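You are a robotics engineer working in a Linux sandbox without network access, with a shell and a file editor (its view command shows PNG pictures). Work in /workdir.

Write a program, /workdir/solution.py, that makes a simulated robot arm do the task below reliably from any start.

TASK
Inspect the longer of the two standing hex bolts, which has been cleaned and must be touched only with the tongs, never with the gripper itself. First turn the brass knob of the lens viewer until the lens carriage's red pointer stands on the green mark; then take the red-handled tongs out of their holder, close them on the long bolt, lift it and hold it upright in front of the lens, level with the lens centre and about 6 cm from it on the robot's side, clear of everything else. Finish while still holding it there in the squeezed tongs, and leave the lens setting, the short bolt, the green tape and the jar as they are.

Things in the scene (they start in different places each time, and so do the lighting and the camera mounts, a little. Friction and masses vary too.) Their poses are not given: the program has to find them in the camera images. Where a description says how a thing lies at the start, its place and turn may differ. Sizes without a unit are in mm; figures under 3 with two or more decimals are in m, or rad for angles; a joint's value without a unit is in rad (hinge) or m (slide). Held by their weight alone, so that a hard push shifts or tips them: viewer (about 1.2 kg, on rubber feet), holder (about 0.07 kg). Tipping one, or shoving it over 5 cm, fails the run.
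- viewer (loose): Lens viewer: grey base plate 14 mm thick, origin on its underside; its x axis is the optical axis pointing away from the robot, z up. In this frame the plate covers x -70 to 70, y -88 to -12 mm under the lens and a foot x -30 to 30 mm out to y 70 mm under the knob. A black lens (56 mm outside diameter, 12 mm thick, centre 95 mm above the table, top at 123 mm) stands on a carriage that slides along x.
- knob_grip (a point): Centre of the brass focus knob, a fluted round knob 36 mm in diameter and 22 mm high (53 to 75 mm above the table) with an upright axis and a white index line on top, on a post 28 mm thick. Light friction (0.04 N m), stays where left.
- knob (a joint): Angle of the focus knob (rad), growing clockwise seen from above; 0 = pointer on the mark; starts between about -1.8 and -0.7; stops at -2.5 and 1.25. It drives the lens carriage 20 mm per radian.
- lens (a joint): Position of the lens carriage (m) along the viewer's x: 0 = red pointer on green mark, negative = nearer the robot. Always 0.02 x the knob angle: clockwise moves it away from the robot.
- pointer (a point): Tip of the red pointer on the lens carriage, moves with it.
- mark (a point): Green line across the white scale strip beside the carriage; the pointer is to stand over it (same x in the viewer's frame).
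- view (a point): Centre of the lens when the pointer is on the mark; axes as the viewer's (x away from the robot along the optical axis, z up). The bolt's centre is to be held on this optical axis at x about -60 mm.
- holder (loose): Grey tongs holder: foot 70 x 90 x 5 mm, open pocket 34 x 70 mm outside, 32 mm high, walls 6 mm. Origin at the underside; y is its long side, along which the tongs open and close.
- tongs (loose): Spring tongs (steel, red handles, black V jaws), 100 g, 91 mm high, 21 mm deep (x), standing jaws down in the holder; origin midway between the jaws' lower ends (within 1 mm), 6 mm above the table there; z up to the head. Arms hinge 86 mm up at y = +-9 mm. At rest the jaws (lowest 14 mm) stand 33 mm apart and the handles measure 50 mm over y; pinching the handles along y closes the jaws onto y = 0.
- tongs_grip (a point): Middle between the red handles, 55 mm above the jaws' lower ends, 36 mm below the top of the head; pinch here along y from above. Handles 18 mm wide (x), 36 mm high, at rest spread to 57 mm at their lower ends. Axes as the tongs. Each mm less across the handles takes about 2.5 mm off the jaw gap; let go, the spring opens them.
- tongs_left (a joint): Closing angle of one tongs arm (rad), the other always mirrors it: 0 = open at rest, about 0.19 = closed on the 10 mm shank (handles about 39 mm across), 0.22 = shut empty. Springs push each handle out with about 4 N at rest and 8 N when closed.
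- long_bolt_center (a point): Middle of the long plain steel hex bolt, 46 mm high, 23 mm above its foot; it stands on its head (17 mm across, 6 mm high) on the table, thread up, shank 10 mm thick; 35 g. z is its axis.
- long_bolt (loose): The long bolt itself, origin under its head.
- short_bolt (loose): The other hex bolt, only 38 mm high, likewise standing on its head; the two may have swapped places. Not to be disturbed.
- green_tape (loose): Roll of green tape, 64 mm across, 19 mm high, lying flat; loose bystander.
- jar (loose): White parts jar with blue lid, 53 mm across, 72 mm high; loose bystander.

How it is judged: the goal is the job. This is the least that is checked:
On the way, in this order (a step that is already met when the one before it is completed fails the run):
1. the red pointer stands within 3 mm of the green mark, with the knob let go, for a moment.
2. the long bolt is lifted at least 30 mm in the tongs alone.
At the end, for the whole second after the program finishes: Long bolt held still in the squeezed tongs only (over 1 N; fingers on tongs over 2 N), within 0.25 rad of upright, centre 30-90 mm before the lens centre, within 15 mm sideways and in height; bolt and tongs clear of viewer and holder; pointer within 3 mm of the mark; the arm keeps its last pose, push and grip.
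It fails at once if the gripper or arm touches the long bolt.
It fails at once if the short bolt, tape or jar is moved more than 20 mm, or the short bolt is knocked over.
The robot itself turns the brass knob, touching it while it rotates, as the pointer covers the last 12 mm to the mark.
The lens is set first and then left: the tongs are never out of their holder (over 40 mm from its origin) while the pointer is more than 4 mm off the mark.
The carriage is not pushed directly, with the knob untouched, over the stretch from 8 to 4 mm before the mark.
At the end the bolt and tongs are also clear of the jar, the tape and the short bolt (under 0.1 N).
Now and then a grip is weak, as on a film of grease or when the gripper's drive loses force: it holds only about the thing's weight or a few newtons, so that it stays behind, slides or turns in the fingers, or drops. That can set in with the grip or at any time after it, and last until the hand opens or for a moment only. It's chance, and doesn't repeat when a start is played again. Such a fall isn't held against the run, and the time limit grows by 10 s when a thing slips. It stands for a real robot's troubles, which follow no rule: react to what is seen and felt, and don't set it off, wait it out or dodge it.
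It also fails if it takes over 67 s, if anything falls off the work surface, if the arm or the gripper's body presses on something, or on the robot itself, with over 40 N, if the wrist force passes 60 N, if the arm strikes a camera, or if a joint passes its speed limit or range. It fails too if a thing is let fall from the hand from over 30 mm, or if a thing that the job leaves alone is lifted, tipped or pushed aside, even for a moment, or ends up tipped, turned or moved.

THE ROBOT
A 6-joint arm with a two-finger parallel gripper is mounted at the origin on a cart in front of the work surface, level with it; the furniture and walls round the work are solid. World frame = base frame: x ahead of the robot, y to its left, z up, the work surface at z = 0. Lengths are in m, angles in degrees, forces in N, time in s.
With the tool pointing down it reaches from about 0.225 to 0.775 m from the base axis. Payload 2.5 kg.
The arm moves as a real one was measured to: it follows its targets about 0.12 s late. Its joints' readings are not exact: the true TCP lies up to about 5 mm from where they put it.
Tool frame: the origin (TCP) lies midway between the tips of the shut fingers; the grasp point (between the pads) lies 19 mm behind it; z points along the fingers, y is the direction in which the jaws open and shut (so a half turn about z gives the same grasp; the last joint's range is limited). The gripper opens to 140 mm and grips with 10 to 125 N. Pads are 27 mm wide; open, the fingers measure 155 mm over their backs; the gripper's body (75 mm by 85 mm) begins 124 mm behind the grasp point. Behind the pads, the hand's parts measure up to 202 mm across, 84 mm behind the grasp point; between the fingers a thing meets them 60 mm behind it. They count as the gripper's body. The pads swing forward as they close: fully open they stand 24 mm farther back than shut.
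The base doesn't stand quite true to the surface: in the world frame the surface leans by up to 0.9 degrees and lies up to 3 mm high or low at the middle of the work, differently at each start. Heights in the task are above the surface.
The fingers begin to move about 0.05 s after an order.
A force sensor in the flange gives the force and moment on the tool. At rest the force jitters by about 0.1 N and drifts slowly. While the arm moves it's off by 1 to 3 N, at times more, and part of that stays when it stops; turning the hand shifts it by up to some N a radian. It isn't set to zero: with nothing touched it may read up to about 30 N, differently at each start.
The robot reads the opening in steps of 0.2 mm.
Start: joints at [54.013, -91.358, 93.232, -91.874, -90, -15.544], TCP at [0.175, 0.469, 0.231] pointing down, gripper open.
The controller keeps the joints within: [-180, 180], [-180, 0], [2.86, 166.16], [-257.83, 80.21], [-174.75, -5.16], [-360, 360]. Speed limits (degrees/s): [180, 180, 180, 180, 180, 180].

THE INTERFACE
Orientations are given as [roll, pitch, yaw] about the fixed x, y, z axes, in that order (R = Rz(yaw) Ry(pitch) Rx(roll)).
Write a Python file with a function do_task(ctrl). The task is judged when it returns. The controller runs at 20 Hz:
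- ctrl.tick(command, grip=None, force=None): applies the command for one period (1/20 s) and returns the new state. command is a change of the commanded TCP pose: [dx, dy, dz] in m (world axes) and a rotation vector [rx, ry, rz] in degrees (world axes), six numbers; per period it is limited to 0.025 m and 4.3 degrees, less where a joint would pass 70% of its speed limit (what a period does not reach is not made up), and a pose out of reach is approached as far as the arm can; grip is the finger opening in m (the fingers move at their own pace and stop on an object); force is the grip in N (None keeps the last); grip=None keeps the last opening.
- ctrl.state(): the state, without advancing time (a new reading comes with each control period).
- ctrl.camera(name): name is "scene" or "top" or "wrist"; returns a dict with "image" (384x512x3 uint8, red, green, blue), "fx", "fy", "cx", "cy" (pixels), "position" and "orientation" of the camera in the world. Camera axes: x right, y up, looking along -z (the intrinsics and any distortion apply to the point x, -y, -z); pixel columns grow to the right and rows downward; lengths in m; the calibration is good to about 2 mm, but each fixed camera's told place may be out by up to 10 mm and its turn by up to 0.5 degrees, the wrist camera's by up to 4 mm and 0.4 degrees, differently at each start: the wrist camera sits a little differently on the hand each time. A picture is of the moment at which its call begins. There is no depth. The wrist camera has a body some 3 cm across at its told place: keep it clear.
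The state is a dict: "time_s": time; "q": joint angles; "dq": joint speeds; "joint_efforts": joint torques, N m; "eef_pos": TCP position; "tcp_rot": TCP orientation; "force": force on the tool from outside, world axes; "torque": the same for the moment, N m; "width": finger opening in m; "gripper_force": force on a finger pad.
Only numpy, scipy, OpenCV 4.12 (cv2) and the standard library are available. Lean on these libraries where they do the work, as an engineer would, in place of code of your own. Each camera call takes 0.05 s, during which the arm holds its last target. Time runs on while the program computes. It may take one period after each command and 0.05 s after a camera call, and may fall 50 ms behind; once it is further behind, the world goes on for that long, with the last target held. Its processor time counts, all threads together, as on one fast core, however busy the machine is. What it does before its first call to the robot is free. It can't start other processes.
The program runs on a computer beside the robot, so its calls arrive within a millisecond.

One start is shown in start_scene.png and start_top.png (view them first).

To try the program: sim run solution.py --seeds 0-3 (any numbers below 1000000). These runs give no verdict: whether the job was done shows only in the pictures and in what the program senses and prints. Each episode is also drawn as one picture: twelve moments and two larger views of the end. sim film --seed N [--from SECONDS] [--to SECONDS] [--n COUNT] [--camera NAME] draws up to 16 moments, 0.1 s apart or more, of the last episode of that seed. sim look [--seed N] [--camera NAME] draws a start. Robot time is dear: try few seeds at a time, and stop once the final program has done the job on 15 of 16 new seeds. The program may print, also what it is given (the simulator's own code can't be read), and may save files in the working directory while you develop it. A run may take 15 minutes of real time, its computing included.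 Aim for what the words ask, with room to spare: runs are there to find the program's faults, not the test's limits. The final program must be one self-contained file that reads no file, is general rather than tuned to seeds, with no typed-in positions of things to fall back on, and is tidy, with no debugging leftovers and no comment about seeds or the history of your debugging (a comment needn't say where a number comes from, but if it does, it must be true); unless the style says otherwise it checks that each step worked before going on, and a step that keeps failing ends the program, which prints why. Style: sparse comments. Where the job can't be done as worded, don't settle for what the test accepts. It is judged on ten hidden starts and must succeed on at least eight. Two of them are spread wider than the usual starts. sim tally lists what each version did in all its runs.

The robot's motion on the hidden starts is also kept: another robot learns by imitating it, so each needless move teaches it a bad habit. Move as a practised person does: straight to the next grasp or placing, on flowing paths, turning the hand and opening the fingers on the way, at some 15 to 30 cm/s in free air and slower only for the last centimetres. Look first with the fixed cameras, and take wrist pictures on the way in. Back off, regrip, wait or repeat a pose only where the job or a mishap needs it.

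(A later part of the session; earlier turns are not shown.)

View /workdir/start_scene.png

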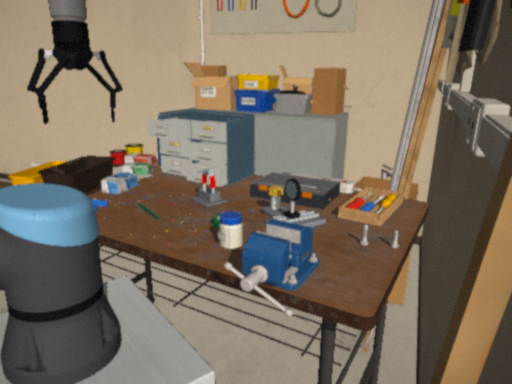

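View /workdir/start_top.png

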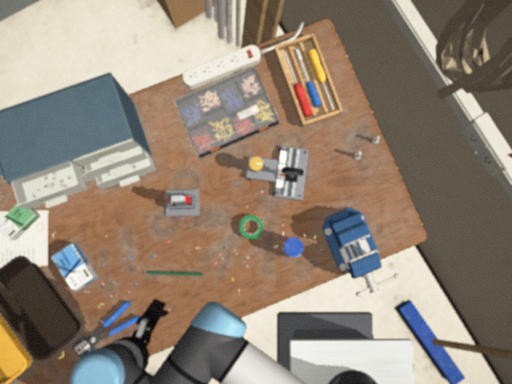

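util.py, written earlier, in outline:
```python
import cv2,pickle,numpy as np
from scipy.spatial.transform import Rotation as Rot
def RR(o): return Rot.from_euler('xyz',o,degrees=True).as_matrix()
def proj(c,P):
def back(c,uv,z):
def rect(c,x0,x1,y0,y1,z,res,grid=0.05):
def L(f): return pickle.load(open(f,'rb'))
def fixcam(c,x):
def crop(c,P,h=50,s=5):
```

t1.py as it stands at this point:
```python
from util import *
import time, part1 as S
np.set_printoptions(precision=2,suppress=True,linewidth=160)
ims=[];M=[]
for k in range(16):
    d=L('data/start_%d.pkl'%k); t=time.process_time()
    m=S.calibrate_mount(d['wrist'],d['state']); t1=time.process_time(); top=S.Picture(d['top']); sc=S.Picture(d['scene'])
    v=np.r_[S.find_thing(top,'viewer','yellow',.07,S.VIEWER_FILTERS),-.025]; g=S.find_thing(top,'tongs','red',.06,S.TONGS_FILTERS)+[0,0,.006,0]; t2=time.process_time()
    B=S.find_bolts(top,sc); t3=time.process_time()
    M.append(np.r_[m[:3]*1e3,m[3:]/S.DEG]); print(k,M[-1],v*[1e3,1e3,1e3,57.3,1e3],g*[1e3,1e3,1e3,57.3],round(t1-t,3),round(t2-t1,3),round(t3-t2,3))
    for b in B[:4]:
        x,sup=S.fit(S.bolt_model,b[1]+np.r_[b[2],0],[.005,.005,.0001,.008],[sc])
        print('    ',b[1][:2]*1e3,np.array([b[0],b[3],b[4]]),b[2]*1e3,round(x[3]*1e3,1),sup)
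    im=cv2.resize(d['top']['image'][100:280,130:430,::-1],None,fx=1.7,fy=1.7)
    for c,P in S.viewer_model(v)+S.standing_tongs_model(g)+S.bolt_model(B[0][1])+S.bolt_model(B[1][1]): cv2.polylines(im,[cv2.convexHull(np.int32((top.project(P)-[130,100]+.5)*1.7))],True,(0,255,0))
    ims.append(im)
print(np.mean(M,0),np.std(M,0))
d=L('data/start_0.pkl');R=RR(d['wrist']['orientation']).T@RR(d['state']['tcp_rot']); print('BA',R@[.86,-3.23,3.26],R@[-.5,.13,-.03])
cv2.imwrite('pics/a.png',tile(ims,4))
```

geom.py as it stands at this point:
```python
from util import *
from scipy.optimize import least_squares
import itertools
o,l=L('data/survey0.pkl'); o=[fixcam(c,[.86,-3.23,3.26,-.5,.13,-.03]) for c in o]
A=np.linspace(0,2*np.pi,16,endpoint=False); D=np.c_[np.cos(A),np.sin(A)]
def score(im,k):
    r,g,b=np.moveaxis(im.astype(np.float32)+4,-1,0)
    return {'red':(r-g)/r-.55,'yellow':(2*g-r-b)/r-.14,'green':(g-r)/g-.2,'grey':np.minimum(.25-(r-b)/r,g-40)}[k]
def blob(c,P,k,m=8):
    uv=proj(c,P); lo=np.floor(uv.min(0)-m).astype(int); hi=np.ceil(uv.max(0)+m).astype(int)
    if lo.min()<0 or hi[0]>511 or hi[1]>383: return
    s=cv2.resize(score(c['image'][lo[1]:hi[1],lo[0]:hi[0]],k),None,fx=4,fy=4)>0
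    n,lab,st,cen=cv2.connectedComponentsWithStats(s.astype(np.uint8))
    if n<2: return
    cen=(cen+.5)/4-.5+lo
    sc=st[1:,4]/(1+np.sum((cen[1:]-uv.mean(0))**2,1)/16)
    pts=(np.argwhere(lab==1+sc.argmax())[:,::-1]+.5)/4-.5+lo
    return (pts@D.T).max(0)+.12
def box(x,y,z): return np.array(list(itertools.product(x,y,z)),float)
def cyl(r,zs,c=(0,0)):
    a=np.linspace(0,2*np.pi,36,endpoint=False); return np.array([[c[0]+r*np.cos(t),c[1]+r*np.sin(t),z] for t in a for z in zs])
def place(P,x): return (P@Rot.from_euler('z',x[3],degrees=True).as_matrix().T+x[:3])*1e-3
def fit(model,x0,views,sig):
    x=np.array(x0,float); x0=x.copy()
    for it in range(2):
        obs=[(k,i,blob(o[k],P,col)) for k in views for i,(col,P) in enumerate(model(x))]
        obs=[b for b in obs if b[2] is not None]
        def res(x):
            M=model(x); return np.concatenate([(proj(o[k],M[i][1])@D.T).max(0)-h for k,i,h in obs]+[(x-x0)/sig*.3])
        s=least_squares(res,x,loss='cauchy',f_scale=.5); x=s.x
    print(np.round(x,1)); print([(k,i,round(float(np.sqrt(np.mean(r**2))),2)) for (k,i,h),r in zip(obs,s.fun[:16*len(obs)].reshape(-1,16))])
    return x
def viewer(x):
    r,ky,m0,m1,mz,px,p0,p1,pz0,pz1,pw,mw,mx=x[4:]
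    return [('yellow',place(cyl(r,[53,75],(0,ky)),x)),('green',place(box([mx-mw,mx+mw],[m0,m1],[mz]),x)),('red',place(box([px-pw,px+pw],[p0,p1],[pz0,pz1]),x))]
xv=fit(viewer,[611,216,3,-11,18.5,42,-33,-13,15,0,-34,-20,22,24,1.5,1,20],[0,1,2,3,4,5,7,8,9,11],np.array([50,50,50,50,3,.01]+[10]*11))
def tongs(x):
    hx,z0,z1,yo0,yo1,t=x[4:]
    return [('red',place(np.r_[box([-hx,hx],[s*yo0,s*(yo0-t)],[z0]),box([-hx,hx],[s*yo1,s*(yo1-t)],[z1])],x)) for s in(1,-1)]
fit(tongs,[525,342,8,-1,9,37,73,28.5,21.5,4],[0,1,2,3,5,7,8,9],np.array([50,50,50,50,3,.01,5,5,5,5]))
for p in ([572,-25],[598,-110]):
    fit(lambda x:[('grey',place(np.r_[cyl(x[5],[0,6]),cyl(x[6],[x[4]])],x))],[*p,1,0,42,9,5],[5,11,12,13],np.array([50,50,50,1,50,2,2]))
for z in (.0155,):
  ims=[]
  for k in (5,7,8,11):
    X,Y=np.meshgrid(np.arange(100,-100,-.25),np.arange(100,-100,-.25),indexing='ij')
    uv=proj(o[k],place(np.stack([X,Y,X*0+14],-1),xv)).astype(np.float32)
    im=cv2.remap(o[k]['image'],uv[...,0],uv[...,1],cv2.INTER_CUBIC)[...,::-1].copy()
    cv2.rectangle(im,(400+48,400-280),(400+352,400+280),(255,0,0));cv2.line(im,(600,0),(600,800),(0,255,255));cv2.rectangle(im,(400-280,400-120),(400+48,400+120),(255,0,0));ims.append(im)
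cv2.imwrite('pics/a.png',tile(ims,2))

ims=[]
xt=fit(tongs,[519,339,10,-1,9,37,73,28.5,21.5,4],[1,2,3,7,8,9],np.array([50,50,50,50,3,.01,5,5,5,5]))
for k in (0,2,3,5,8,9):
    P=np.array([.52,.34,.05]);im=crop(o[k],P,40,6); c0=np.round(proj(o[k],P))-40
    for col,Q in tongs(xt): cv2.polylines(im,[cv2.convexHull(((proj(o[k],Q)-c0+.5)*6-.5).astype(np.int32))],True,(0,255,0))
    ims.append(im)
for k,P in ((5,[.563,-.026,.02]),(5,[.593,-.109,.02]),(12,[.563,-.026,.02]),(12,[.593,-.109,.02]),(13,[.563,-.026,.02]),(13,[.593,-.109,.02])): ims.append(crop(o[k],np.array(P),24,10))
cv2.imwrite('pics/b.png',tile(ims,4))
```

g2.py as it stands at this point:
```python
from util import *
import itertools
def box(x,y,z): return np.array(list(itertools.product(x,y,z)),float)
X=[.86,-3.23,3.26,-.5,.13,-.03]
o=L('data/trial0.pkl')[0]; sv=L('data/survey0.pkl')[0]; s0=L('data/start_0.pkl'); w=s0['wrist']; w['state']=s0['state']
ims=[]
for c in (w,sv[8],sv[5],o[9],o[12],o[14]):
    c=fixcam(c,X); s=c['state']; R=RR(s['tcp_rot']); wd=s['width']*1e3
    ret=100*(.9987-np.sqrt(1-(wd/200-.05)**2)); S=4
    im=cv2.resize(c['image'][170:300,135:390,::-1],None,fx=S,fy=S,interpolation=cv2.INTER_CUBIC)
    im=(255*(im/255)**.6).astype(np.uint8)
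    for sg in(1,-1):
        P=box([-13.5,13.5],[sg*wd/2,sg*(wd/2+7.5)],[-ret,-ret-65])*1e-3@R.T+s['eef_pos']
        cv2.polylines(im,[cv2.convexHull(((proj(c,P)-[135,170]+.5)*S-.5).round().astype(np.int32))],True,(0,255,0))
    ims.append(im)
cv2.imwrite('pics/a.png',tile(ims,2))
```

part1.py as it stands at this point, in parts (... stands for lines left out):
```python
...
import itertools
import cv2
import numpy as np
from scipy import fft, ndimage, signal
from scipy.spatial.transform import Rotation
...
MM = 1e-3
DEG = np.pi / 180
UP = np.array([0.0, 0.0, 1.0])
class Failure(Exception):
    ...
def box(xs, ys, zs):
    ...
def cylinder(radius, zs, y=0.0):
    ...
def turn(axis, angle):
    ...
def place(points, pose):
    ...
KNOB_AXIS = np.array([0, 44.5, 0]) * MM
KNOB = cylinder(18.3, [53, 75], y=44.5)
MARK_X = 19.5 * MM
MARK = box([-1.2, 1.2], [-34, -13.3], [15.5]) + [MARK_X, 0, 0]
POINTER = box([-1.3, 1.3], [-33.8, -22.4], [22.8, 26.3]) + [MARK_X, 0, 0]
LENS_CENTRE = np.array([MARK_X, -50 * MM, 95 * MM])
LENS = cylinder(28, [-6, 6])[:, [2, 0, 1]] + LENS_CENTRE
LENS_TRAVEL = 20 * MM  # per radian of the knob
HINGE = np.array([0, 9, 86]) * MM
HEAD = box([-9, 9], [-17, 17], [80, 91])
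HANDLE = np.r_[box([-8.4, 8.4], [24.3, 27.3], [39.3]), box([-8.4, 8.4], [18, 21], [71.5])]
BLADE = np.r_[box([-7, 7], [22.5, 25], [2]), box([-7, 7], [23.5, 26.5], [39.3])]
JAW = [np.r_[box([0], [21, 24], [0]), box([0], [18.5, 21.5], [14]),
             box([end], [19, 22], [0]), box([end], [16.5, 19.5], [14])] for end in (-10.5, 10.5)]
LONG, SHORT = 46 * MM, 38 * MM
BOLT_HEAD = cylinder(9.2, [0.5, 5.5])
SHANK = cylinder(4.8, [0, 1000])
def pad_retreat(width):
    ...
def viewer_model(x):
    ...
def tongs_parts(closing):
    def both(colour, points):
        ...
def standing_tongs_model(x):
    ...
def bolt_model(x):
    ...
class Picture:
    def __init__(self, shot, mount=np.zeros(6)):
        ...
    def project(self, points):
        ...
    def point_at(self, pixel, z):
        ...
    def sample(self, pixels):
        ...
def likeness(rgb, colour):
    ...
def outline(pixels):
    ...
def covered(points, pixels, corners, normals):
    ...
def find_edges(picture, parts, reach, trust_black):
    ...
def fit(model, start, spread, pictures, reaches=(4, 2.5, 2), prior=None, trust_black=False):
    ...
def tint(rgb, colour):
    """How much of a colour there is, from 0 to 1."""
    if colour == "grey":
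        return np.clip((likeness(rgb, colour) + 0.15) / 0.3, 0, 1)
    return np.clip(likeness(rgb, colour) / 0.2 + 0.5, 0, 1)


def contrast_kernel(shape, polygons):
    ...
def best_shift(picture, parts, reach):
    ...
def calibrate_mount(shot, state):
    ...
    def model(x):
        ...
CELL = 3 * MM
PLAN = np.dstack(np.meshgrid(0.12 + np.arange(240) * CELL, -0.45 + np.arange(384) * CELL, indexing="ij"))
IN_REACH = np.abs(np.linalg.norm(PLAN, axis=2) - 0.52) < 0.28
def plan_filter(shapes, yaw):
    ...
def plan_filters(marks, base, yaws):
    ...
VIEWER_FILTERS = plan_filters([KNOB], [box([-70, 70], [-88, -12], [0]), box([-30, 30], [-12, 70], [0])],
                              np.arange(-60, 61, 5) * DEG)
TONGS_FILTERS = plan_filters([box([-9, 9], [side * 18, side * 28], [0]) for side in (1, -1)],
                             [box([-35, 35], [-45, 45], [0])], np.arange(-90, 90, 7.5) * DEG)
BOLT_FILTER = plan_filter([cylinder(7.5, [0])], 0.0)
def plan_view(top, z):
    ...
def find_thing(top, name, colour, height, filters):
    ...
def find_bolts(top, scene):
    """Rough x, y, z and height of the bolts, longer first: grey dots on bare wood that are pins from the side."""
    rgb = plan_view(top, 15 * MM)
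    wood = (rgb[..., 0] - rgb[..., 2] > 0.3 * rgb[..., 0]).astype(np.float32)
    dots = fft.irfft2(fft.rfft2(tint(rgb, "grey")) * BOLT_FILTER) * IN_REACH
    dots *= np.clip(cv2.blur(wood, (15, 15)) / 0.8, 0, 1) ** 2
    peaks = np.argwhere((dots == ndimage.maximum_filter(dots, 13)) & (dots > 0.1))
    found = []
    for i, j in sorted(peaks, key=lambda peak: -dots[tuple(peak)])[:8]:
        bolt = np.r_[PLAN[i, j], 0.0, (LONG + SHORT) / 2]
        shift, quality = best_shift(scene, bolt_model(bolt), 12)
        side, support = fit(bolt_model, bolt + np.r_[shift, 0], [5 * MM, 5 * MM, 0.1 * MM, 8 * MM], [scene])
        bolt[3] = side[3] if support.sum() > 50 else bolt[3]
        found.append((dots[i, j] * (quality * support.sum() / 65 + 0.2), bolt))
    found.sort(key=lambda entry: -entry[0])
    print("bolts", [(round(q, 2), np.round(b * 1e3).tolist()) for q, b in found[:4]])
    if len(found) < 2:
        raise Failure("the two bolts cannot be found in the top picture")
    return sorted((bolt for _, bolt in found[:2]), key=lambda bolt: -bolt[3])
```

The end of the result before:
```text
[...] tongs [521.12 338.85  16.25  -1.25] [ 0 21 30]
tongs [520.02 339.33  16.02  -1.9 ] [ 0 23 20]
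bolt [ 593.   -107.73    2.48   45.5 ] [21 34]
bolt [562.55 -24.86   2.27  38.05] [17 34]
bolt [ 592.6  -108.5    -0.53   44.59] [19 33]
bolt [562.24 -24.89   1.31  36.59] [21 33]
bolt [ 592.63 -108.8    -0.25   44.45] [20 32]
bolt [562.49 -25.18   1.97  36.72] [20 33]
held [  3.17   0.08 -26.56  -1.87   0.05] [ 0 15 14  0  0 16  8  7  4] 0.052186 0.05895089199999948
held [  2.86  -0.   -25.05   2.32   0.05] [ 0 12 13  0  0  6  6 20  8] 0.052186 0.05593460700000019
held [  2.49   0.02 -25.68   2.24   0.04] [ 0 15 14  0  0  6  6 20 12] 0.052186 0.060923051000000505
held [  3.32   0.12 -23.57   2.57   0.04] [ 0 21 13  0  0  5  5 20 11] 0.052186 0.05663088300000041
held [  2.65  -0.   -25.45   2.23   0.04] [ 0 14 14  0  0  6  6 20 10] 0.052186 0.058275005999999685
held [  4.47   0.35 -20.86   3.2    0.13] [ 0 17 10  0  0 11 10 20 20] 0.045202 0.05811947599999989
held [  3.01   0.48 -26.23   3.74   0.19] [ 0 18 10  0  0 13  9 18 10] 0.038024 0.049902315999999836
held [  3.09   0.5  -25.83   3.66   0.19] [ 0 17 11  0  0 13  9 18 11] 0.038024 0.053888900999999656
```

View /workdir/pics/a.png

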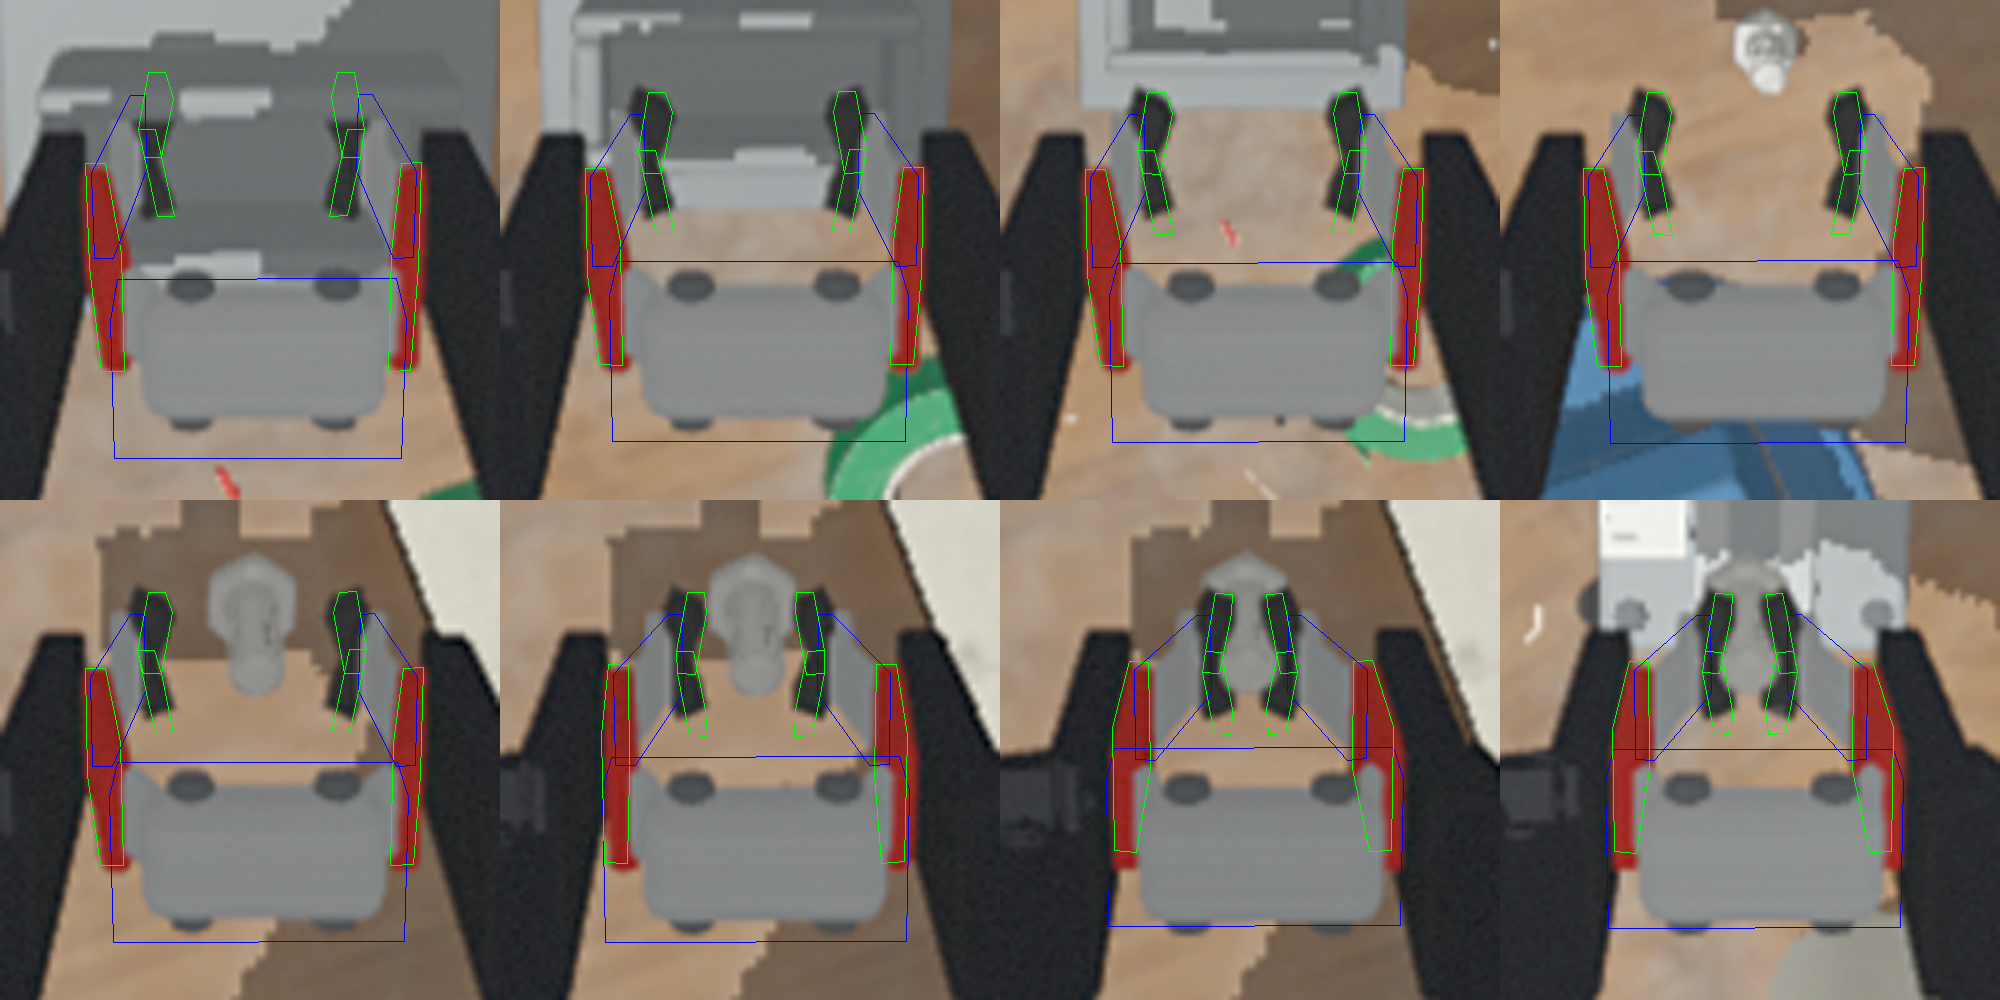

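```bash
cd /workdir; cp part1.py multi.py; cat > t3.py <<'E'
from util import *
from multi import *
np.set_printoptions(precision=2,suppress=True,linewidth=160)
B={2:(.66,-.065),3:(.63,-.04),4:(.645,-.005),5:(.702,-.06),6:(.66,-.02),7:(.66,-.045),9:(.62,-.05),10:(.651,-.063),11:(.603,-.054),14:(.711,.027)}
ims=[]
for k,b in B.items():
    d=L('data/start_%d.pkl'%k); P=np.array([*b,.02])
    for n in('top','scene'):
        c=dict(d[n]); ims.append(crop(c,P,25,5)); c['image']=np.uint8(255*tint(np.float32(c['image']),'grey'))[...,None].repeat(3,2); ims.append(crop(c,P,25,5))
cv2.imwrite('pics/b.png',tile(ims,8))

d=L('data/start_0.pkl'); m=calibrate_mount(d['wrist'],d['state'])
sv=[Picture(c,m) for c in L('data/survey0.pkl')[0]]; o=L('data/trial0.pkl')[0]; tr=[Picture(c,m) for c in o]
def hm(x):
    hx,z0,z1,yo0,yo1,t=x[4:]
    H=np.r_[box([-hx,hx],[yo0,yo0-t],[z0]),box([-hx,hx],[yo1,yo1-t],[z1])]
    return [(None,place(box([-8,8],[-16,16],[80,91]),x)),('red',place(H,x)),('red',place(H*[1,-1,1],x))]
x,s=fit(hm,[.5192,.3388,.010,-.03,9,38,72,28,21.5,4],[.01,.01,1e-5,.1,2,5,5,3,3,2],[sv[k] for k in(0,1,2,3,5,7,8,9)]+tr[4:6],(3,2,2,2)); print(x[:4]*[1e3,1e3,1e3,57.3],x[4:],s)
def vm(x):
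    r,z0,z1=x[5:]
    return [("yellow",place(cylinder(r,[z0,z1],44.5),x))]+viewer_model(x)[1:]
for p in ([sv[k] for k in(0,1,2,3,4,5,7,8)],):
  x,s=fit(vm,[.6024,.2125,.002,-.19,-.018,18.3,53,75],[.01,.01,.005,.1,.01,1,3,3],p,(3,2,2,2)); print(x[:5]*[1e3,1e3,1e3,57.3,1e3],x[5:],s)
E
python3 t3.py
```

View /workdir/pics/b.png

```text
[519.56 339.16  10.    -1.73] [ 8.69 43.2  76.2  27.84 21.23  3.53] [ 0 15 26]
[602.59 213.02   2.11 -10.95 -18.22] [18.21 56.91 75.29] [35  0 33 37]
```

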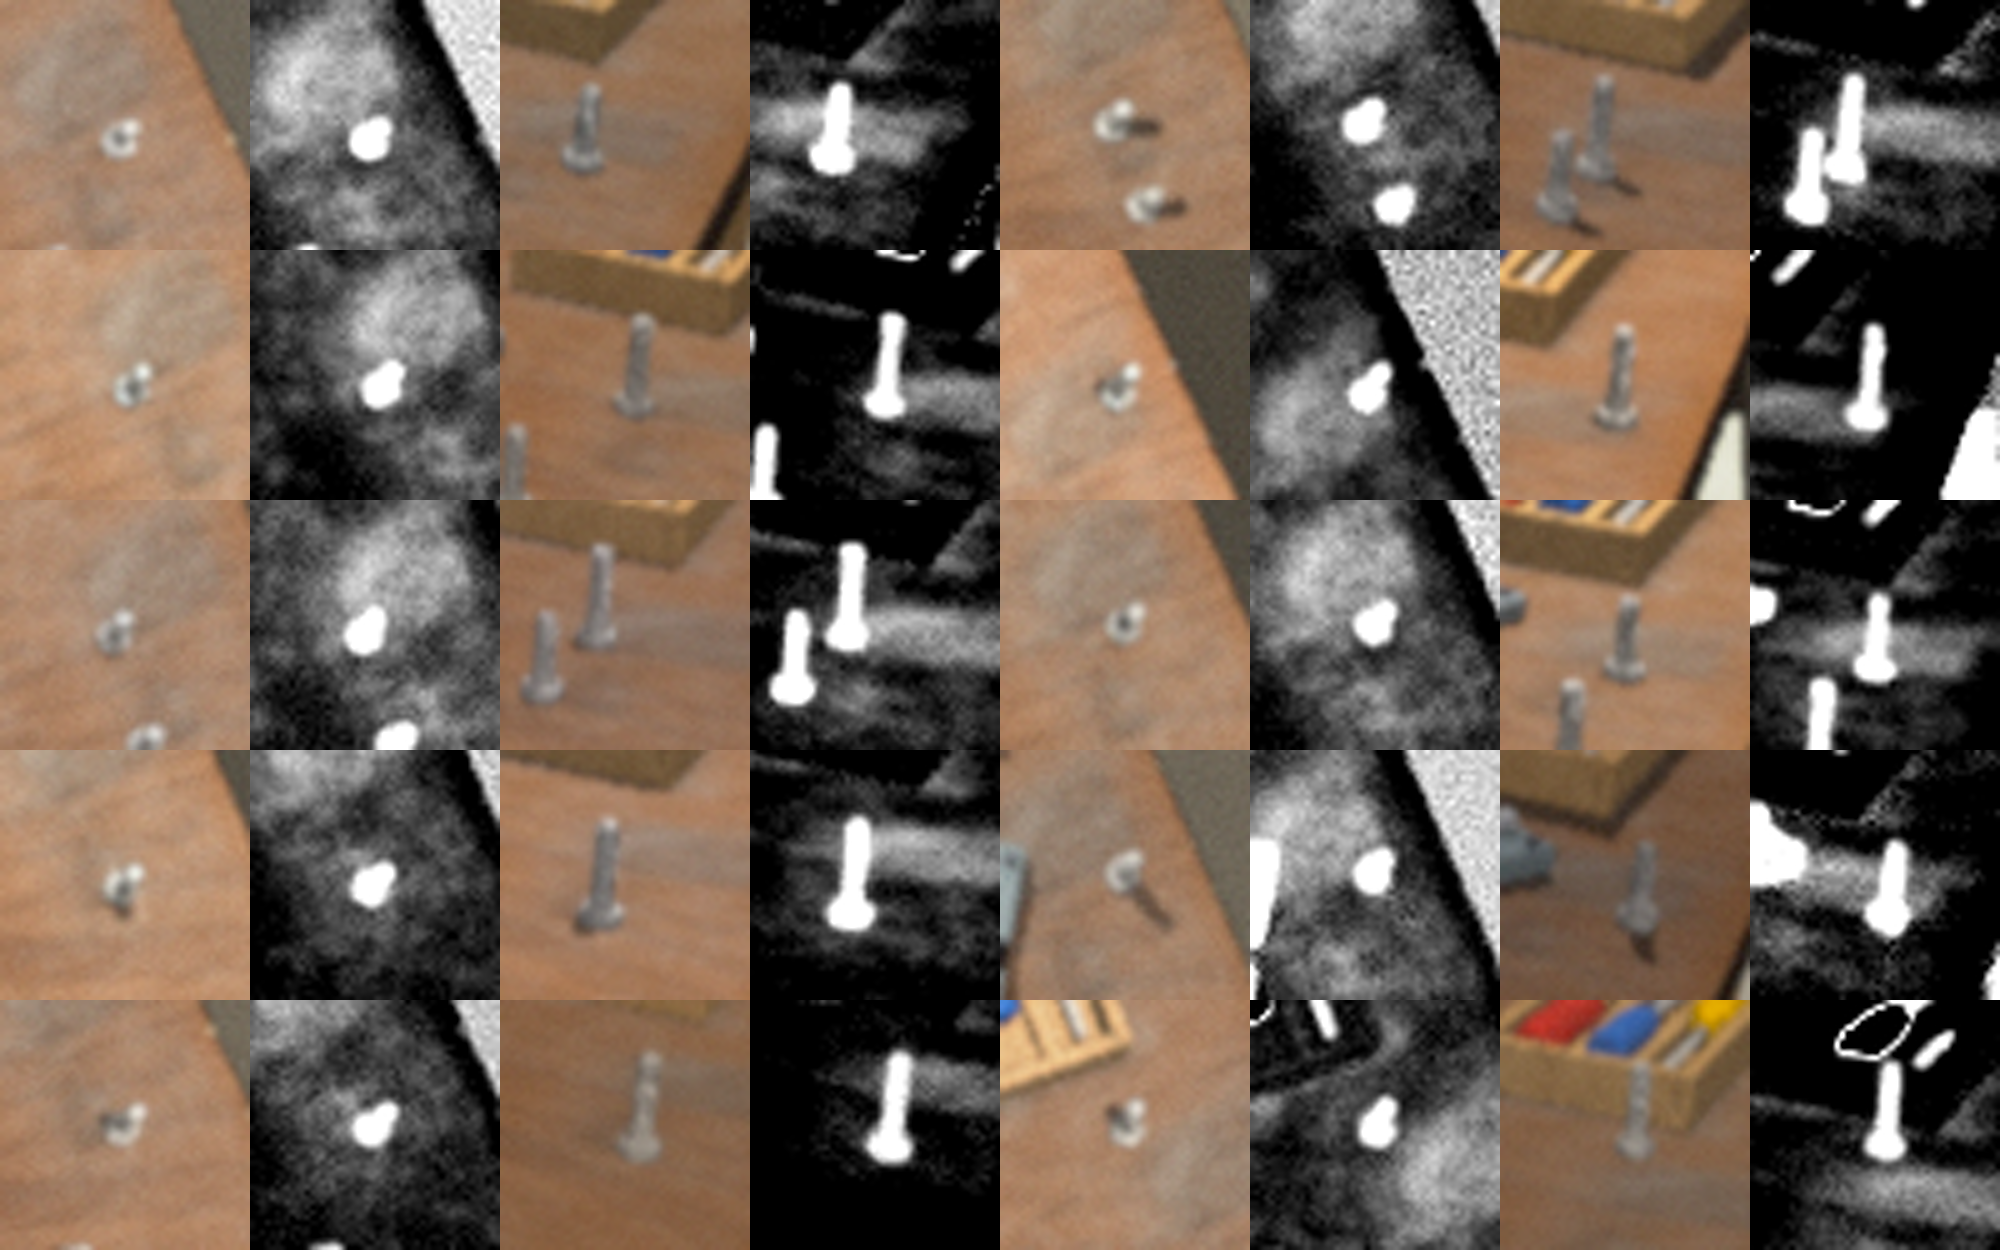

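```bash
cd /workdir; sed -i 's|return np.clip((likeness(rgb, colour) + 0.15) / 0.3, 0, 1)|return np.clip(likeness(rgb, colour) / 0.2, 0, 1)|; s|> 0.3 \* rgb\[..., 0\])|> 0.2 * rgb[..., 0])|' part1.py; cat > t3.py <<'E'
from util import *
from multi import *
import part1
np.set_printoptions(precision=2,suppress=True,linewidth=160,legacy='1.25')
for k in range(16):
    d=L('data/start_%d.pkl'%k); part1.find_bolts(Picture(d['top']),Picture(d['scene']))
d=L('data/start_0.pkl'); m=calibrate_mount(d['wrist'],d['state'])
sv=[Picture(c,m) for c in L('data/survey0.pkl')[0]]; o=L('data/trial0.pkl')[0]; tr=[Picture(c,m) for c in o]
def fm(x): return [(None,place(box([-17,17],[-35,35],[5,91]),x)),('grey',place(box([-35-x[4],35+x[4]],[-45-x[4],45+x[4]],[0,5]),x))]
P=[sv[k] for k in(0,1,2,3,5,7,8,9)]+tr[4:6]
x,s=fit(fm,[.5192,.3388,.003,-.03,0],[.01,.01,.01,.1,1],P,(3,2,2,2)); print('foot',x*[1e3,1e3,1e3,57.3,1],s)
def hm(x):
    hx,z0,z1,yo0,yo1,t=x[4:]
    H=np.r_[box([-hx,hx],[yo0,yo0-t],[z0]),box([-hx,hx],[yo1,yo1-t],[z1])]
    return [(None,place(box([-8,8],[-16,16],[80,91]),x)),('red',place(H,x)),('red',place(H*[1,-1,1],x))]
x0=x.copy()
x,s=fit(hm,[.5192,.3388,x[2]+.006,-.03,9,38,72,28,21.5,4],[.01,.01,1e-5,.1,2,5,5,3,3,2],P,(3,2,2,2)); print(x[:4]*[1e3,1e3,1e3,57.3],x[4:],s)
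ims=[]
for p in (sv[0],sv[3],sv[5],sv[8],sv[9],sv[10],tr[5],sv[2]):
    c0=np.round(p.project(np.array([.52,.34,.05])))-50; u,v=c0.astype(int)
    im=cv2.resize(p.image[v:v+100,u:u+100,::-1],None,fx=5,fy=5,interpolation=cv2.INTER_CUBIC)
    for Q in (box([-35,35],[-45,45],[5]),box([-17,17],[-35,35],[32]),box([-8,8],[-15,15],[97]),box([-9,9],[28.5],[43]),box([-9,9],[-28.5],[43]),box([-9,9],[21.7],[79]),box([-9,9],[-21.7],[79])):
        cv2.polylines(im,[cv2.convexHull(np.int32((p.project(place(Q,x0))-c0+.5)*5))],True,(0,255,0))
    ims.append(im)
cv2.imwrite('pics/a.png',tile(ims,4))
E
python3 t3.py
```

View /workdir/pics/a.png

```text
bolts [(0.72, [597.0, -108.0, 0.0, 47.0]), (0.69, [567.0, -24.0, 0.0, 38.0]), (0.13, [477.0, 447.0, 0.0, 42.0]), (0.12, [375.0, 576.0, 0.0, 42.0])]
bolts [(0.46, [582.0, 15.0, 0.0, 46.0]), (0.45, [621.0, -51.0, 0.0, 39.0]), (0.16, [597.0, 258.0, 0.0, 42.0]), (0.13, [360.0, 585.0, 0.0, 42.0])]
bolts [(0.65, [654.0, -60.0, 0.0, 37.0]), (0.57, [585.0, -21.0, 0.0, 48.0]), (0.25, [606.0, 177.0, 0.0, 42.0]), (0.14, [366.0, 564.0, 0.0, 42.0])]
bolts [(0.64, [588.0, -48.0, 0.0, 38.0]), (0.62, [633.0, -33.0, 0.0, 46.0]), (0.13, [375.0, 579.0, 0.0, 42.0]), (0.11, [660.0, 387.0, 0.0, 42.0])]
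bolts [(0.61, [522.0, -33.0, 0.0, 38.0]), (0.59, [639.0, -9.0, 0.0, 48.0]), (0.17, [618.0, 222.0, 0.0, 42.0]), (0.16, [759.0, 42.0, 0.0, 42.0])]
bolts [(0.54, [528.0, -15.0, 0.0, 37.0]), (0.54, [696.0, -57.0, 0.0, 46.0]), (0.19, [552.0, 291.0, 0.0, 42.0]), (0.14, [501.0, 288.0, 0.0, 42.0])]
bolts [(0.68, [597.0, -33.0, 0.0, 39.0]), (0.67, [657.0, -15.0, 0.0, 48.0]), (0.17, [600.0, 222.0, 0.0, 42.0]), (0.12, [366.0, 570.0, 0.0, 42.0])]
bolts [(0.69, [555.0, -93.0, 0.0, 45.0]), (0.54, [663.0, -45.0, 0.0, 38.0]), (0.15, [573.0, 336.0, 0.0, 42.0]), (0.15, [651.0, 180.0, 0.0, 42.0])]
bolts [(0.39, [633.0, -51.0, 0.0, 46.0]), (0.37, [546.0, -69.0, 0.0, 38.0]), (0.14, [609.0, 102.0, 0.0, 42.0]), (0.12, [366.0, 570.0, 0.0, 42.0])]
bolts [(0.73, [618.0, -48.0, 0.0, 46.0]), (0.7, [498.0, -135.0, 0.0, 39.0]), (0.21, [567.0, 270.0, 0.0, 42.0]), (0.12, [378.0, 576.0, 0.0, 42.0])]
bolts [(0.77, [411.0, -162.0, 0.0, 46.0]), (0.65, [654.0, -63.0, 0.0, 38.0]), (0.15, [546.0, 297.0, 0.0, 42.0]), (0.13, [651.0, 147.0, 0.0, 42.0])]
bolts [(0.58, [603.0, -54.0, 0.0, 47.0]), (0.56, [531.0, -24.0, 0.0, 39.0]), (0.22, [648.0, 387.0, 0.0, 42.0]), (0.2, [471.0, 453.0, 0.0, 42.0])]
bolts [(0.77, [651.0, -63.0, 0.0, 45.0]), (0.71, [561.0, -105.0, 0.0, 38.0]), (0.17, [654.0, 156.0, 0.0, 42.0]), (0.11, [369.0, 579.0, 0.0, 42.0])]
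bolts [(0.75, [642.0, 57.0, 0.0, 47.0]), (0.74, [537.0, -48.0, 0.0, 38.0]), (0.12, [567.0, 300.0, 0.0, 42.0]), (0.12, [336.0, 525.0, 0.0, 42.0])]
bolts [(0.66, [519.0, -87.0, 0.0, 39.0]), (0.64, [711.0, 27.0, 0.0, 45.0]), (0.2, [573.0, 222.0, 0.0, 42.0]), (0.18, [288.0, 570.0, 0.0, 42.0])]
bolts [(0.73, [513.0, -99.0, 0.0, 45.0]), (0.7, [441.0, -165.0, 0.0, 37.0]), (0.13, [567.0, 345.0, 0.0, 42.0]), (0.12, [774.0, 48.0, 0.0, 42.0])]
foot [519.   339.98   6.12  -1.82  -0.15] [ 0 18]
[519.54 339.15  12.12  -1.75] [ 8.69 41.15 74.06 27.84 21.14  3.52] [ 0 14 25]
```

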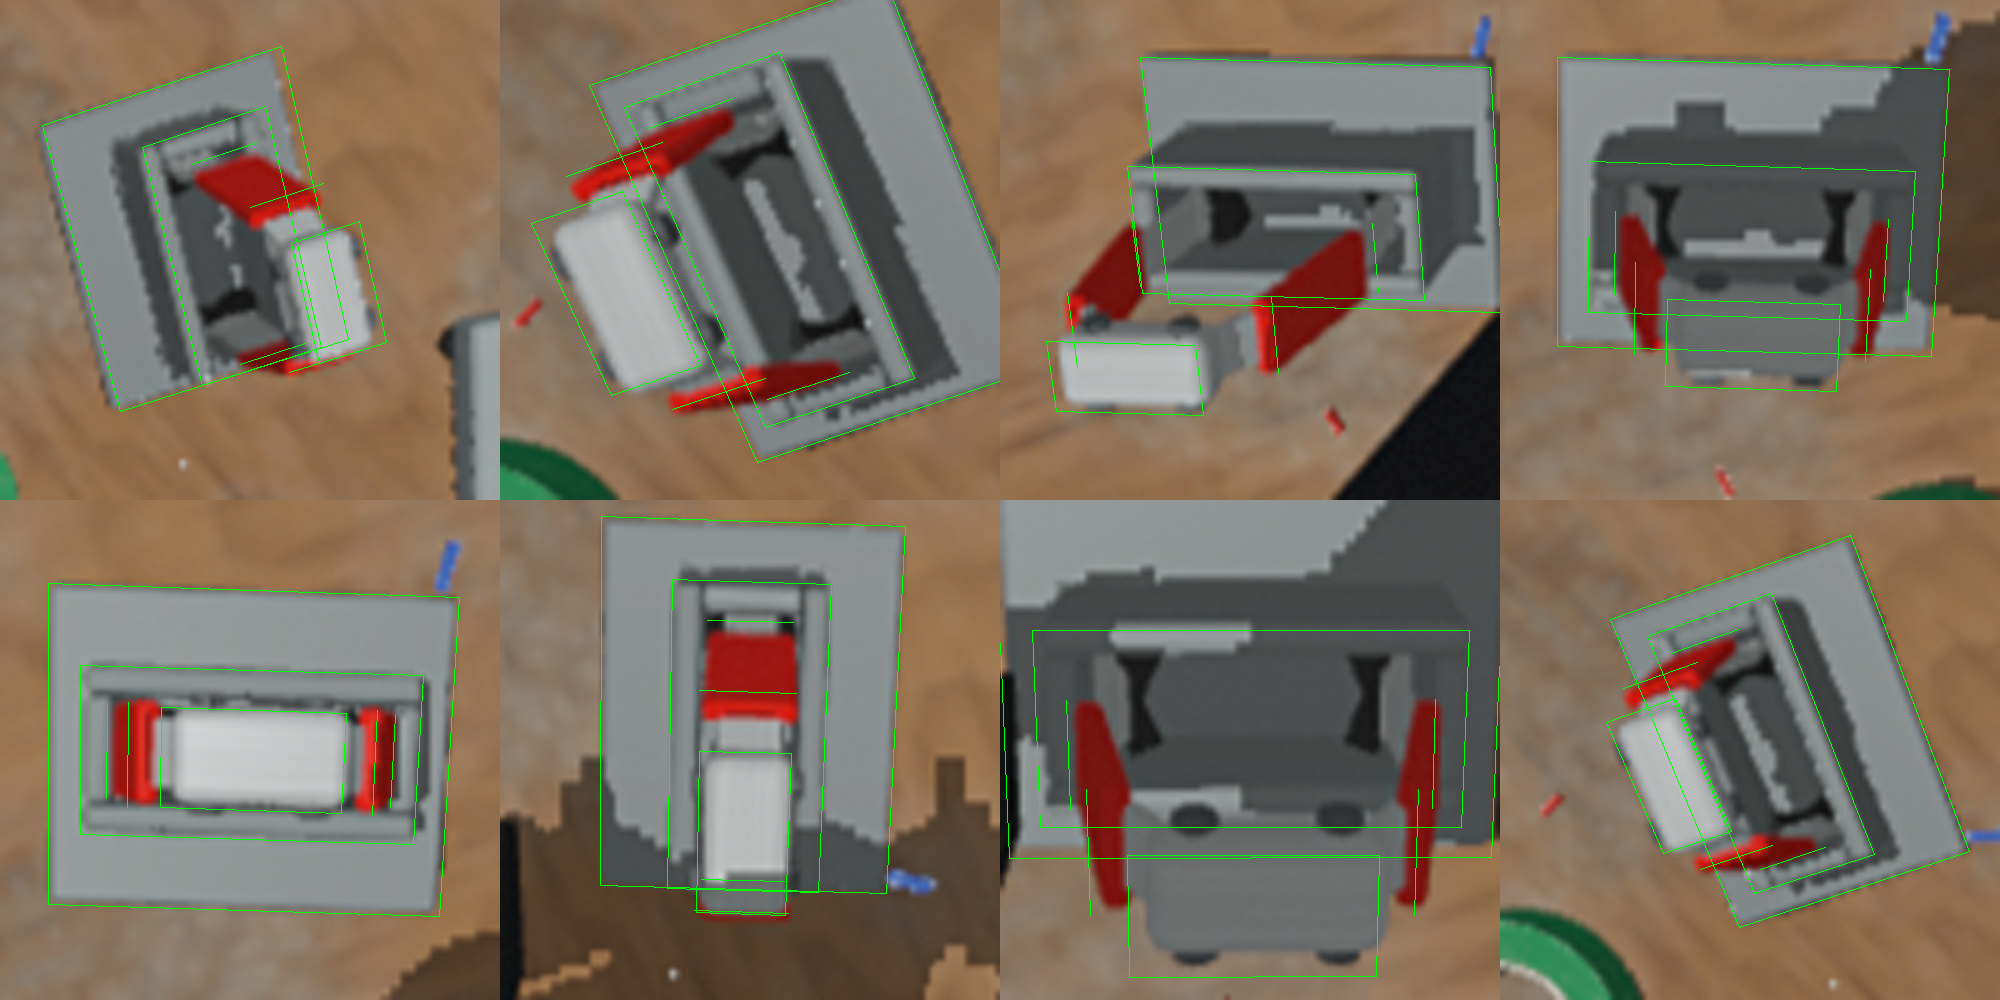

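```bash
cd /workdir; cat > t4.py <<'E'
from util import *
from multi import *
import multi
np.set_printoptions(precision=2,suppress=True,linewidth=160,legacy='1.25')
d=L('data/start_0.pkl'); m=calibrate_mount(d['wrist'],d['state'])
o=L('data/trial0.pkl')[0]; tr=[Picture(c,m) for c in o]
ims=[]
def parts(closing,g):
    e,y0,dp,t,sl,z1=g
    J=[np.r_[box([0],[y0+dp+sl,y0+dp+t+sl],[0]),box([0],[y0+dp,y0+dp+t],[z1]),box([s*e],[y0+sl,y0+sl+t],[0]),box([s*e],[y0,y0+t],[z1])] for s in(-1,1)]
    H=np.r_[box([-8.7,8.7],[24.3,27.8],[40]),box([-8.7,8.7],[17.6,21.1],[73])]
    B=np.r_[box([-6,6],[24,26],[2]),box([-6,6],[22,24.5],[40])]
    def both(c,P):
        P=(P-HINGE)@turn('x',-closing).T+HINGE; return [(c,P),(c,P*[1,-1,1])]
    return [(None,box([-7,7],[-16,16],[80,89])),*both('red',H),*both(None,B),*both('black',J[0]),*both('black',J[1])]
for k in (7,8,9,10,11,12,13,15):
    s=o[k]['state'];R=RR(s['tcp_rot'])@np.diag([1,-1,-1])
    def model(x):
        return [(c,((P-[0,0,.04])@turn('y',x[3]).T+[0,0,.04]+x[:3])@R.T+s['eef_pos']) for c,P in parts(x[4],x[5:])]
    x,sup=fit(model,[0,0,-.0315,0,(.0565-s['width'])/.098,9,16.5,2.5,4,2.5,14],[.002,.001,.0001,.002,.01,2,2,2,2,.01,.01],[tr[k]],(3,2,2,2),trust_black=True); print('held',x[:5]*[1e3,1e3,1e3,57.3,100],x[5:],sup,s['width'])
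    im=cv2.resize((255*(o[k]['image'][185:285,212:312,::-1]/255)**.7).astype(np.uint8),None,fx=5,fy=5,interpolation=cv2.INTER_CUBIC)
    for c,P in model(x): cv2.polylines(im,[cv2.convexHull(np.int32((tr[k].project(P)-[212,185]+.5)*5))],True,(0,255,0) if c else (255,0,0))
    ims.append(im)
cv2.imwrite('pics/a.png',tile(ims,4))
# vise and tray heights
for k in (0,5):
    d=L('data/start_%d.pkl'%k);top=Picture(d['top']);sc=Picture(d['scene'])
    im=cv2.resize(d['scene']['image'][160:310,200:420,::-1],None,fx=4,fy=4,interpolation=cv2.INTER_CUBIC)
    for z in np.arange(0,.15,.02):
        Q=np.array([[.395,.015,z],[.415,-.06,z]]); q=np.int32((sc.project(Q)-[200,160])*4); cv2.line(im,q[0],q[1],(0,255,255))
    cv2.imwrite('pics/b.png',im)
E
python3 t4.py
```

View /workdir/pics/a.png

View /workdir/pics/b.png

```text
held [  1.18   0.14 -31.49  -0.01   2.74] [ 8.95 14.65  2.58  5.12  2.5  14.  ] [ 0 25 25  0  0 21 21 21 24] 0.052186
held [  1.12   0.16 -31.5   -0.     2.75] [ 8.8  14.83  2.48  5.01  2.5  14.  ] [ 0 25 26  0  0 21 20 21 24] 0.052186
held [  1.05   0.16 -31.49  -0.01   2.66] [ 8.77 14.76  2.51  4.96  2.5  14.  ] [ 0 25 25  0  0 21 22 19 23] 0.052186
held [  1.13   0.13 -31.49  -0.01   2.67] [ 8.86 14.76  2.52  4.97  2.5  14.  ] [ 0 23 25  0  0 21 20 21 22] 0.052186
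held [  1.15   0.14 -31.49  -0.01   2.71] [ 8.97 14.63  2.61  5.06  2.5  14.  ] [ 0 24 25  0  0 22 21 19 24] 0.052186
held [  0.77   0.48 -31.5   -0.01  11.21] [ 9.06 15.35  2.94  5.74  2.5  14.  ] [ 0 22 12  0  0 20 21 23 23] 0.045202
held [  0.63   0.66 -31.49   0.01  18.  ] [ 9.1  15.35  3.22  5.59  2.5  14.  ] [ 0 21 12  0  0 17 15 22 22] 0.038024
held [  0.51   0.65 -31.49   0.    17.97] [ 9.02 15.35  3.31  5.44  2.5  14.  ] [ 0 21 12  0  0 15 16 22 22] 0.038024
```

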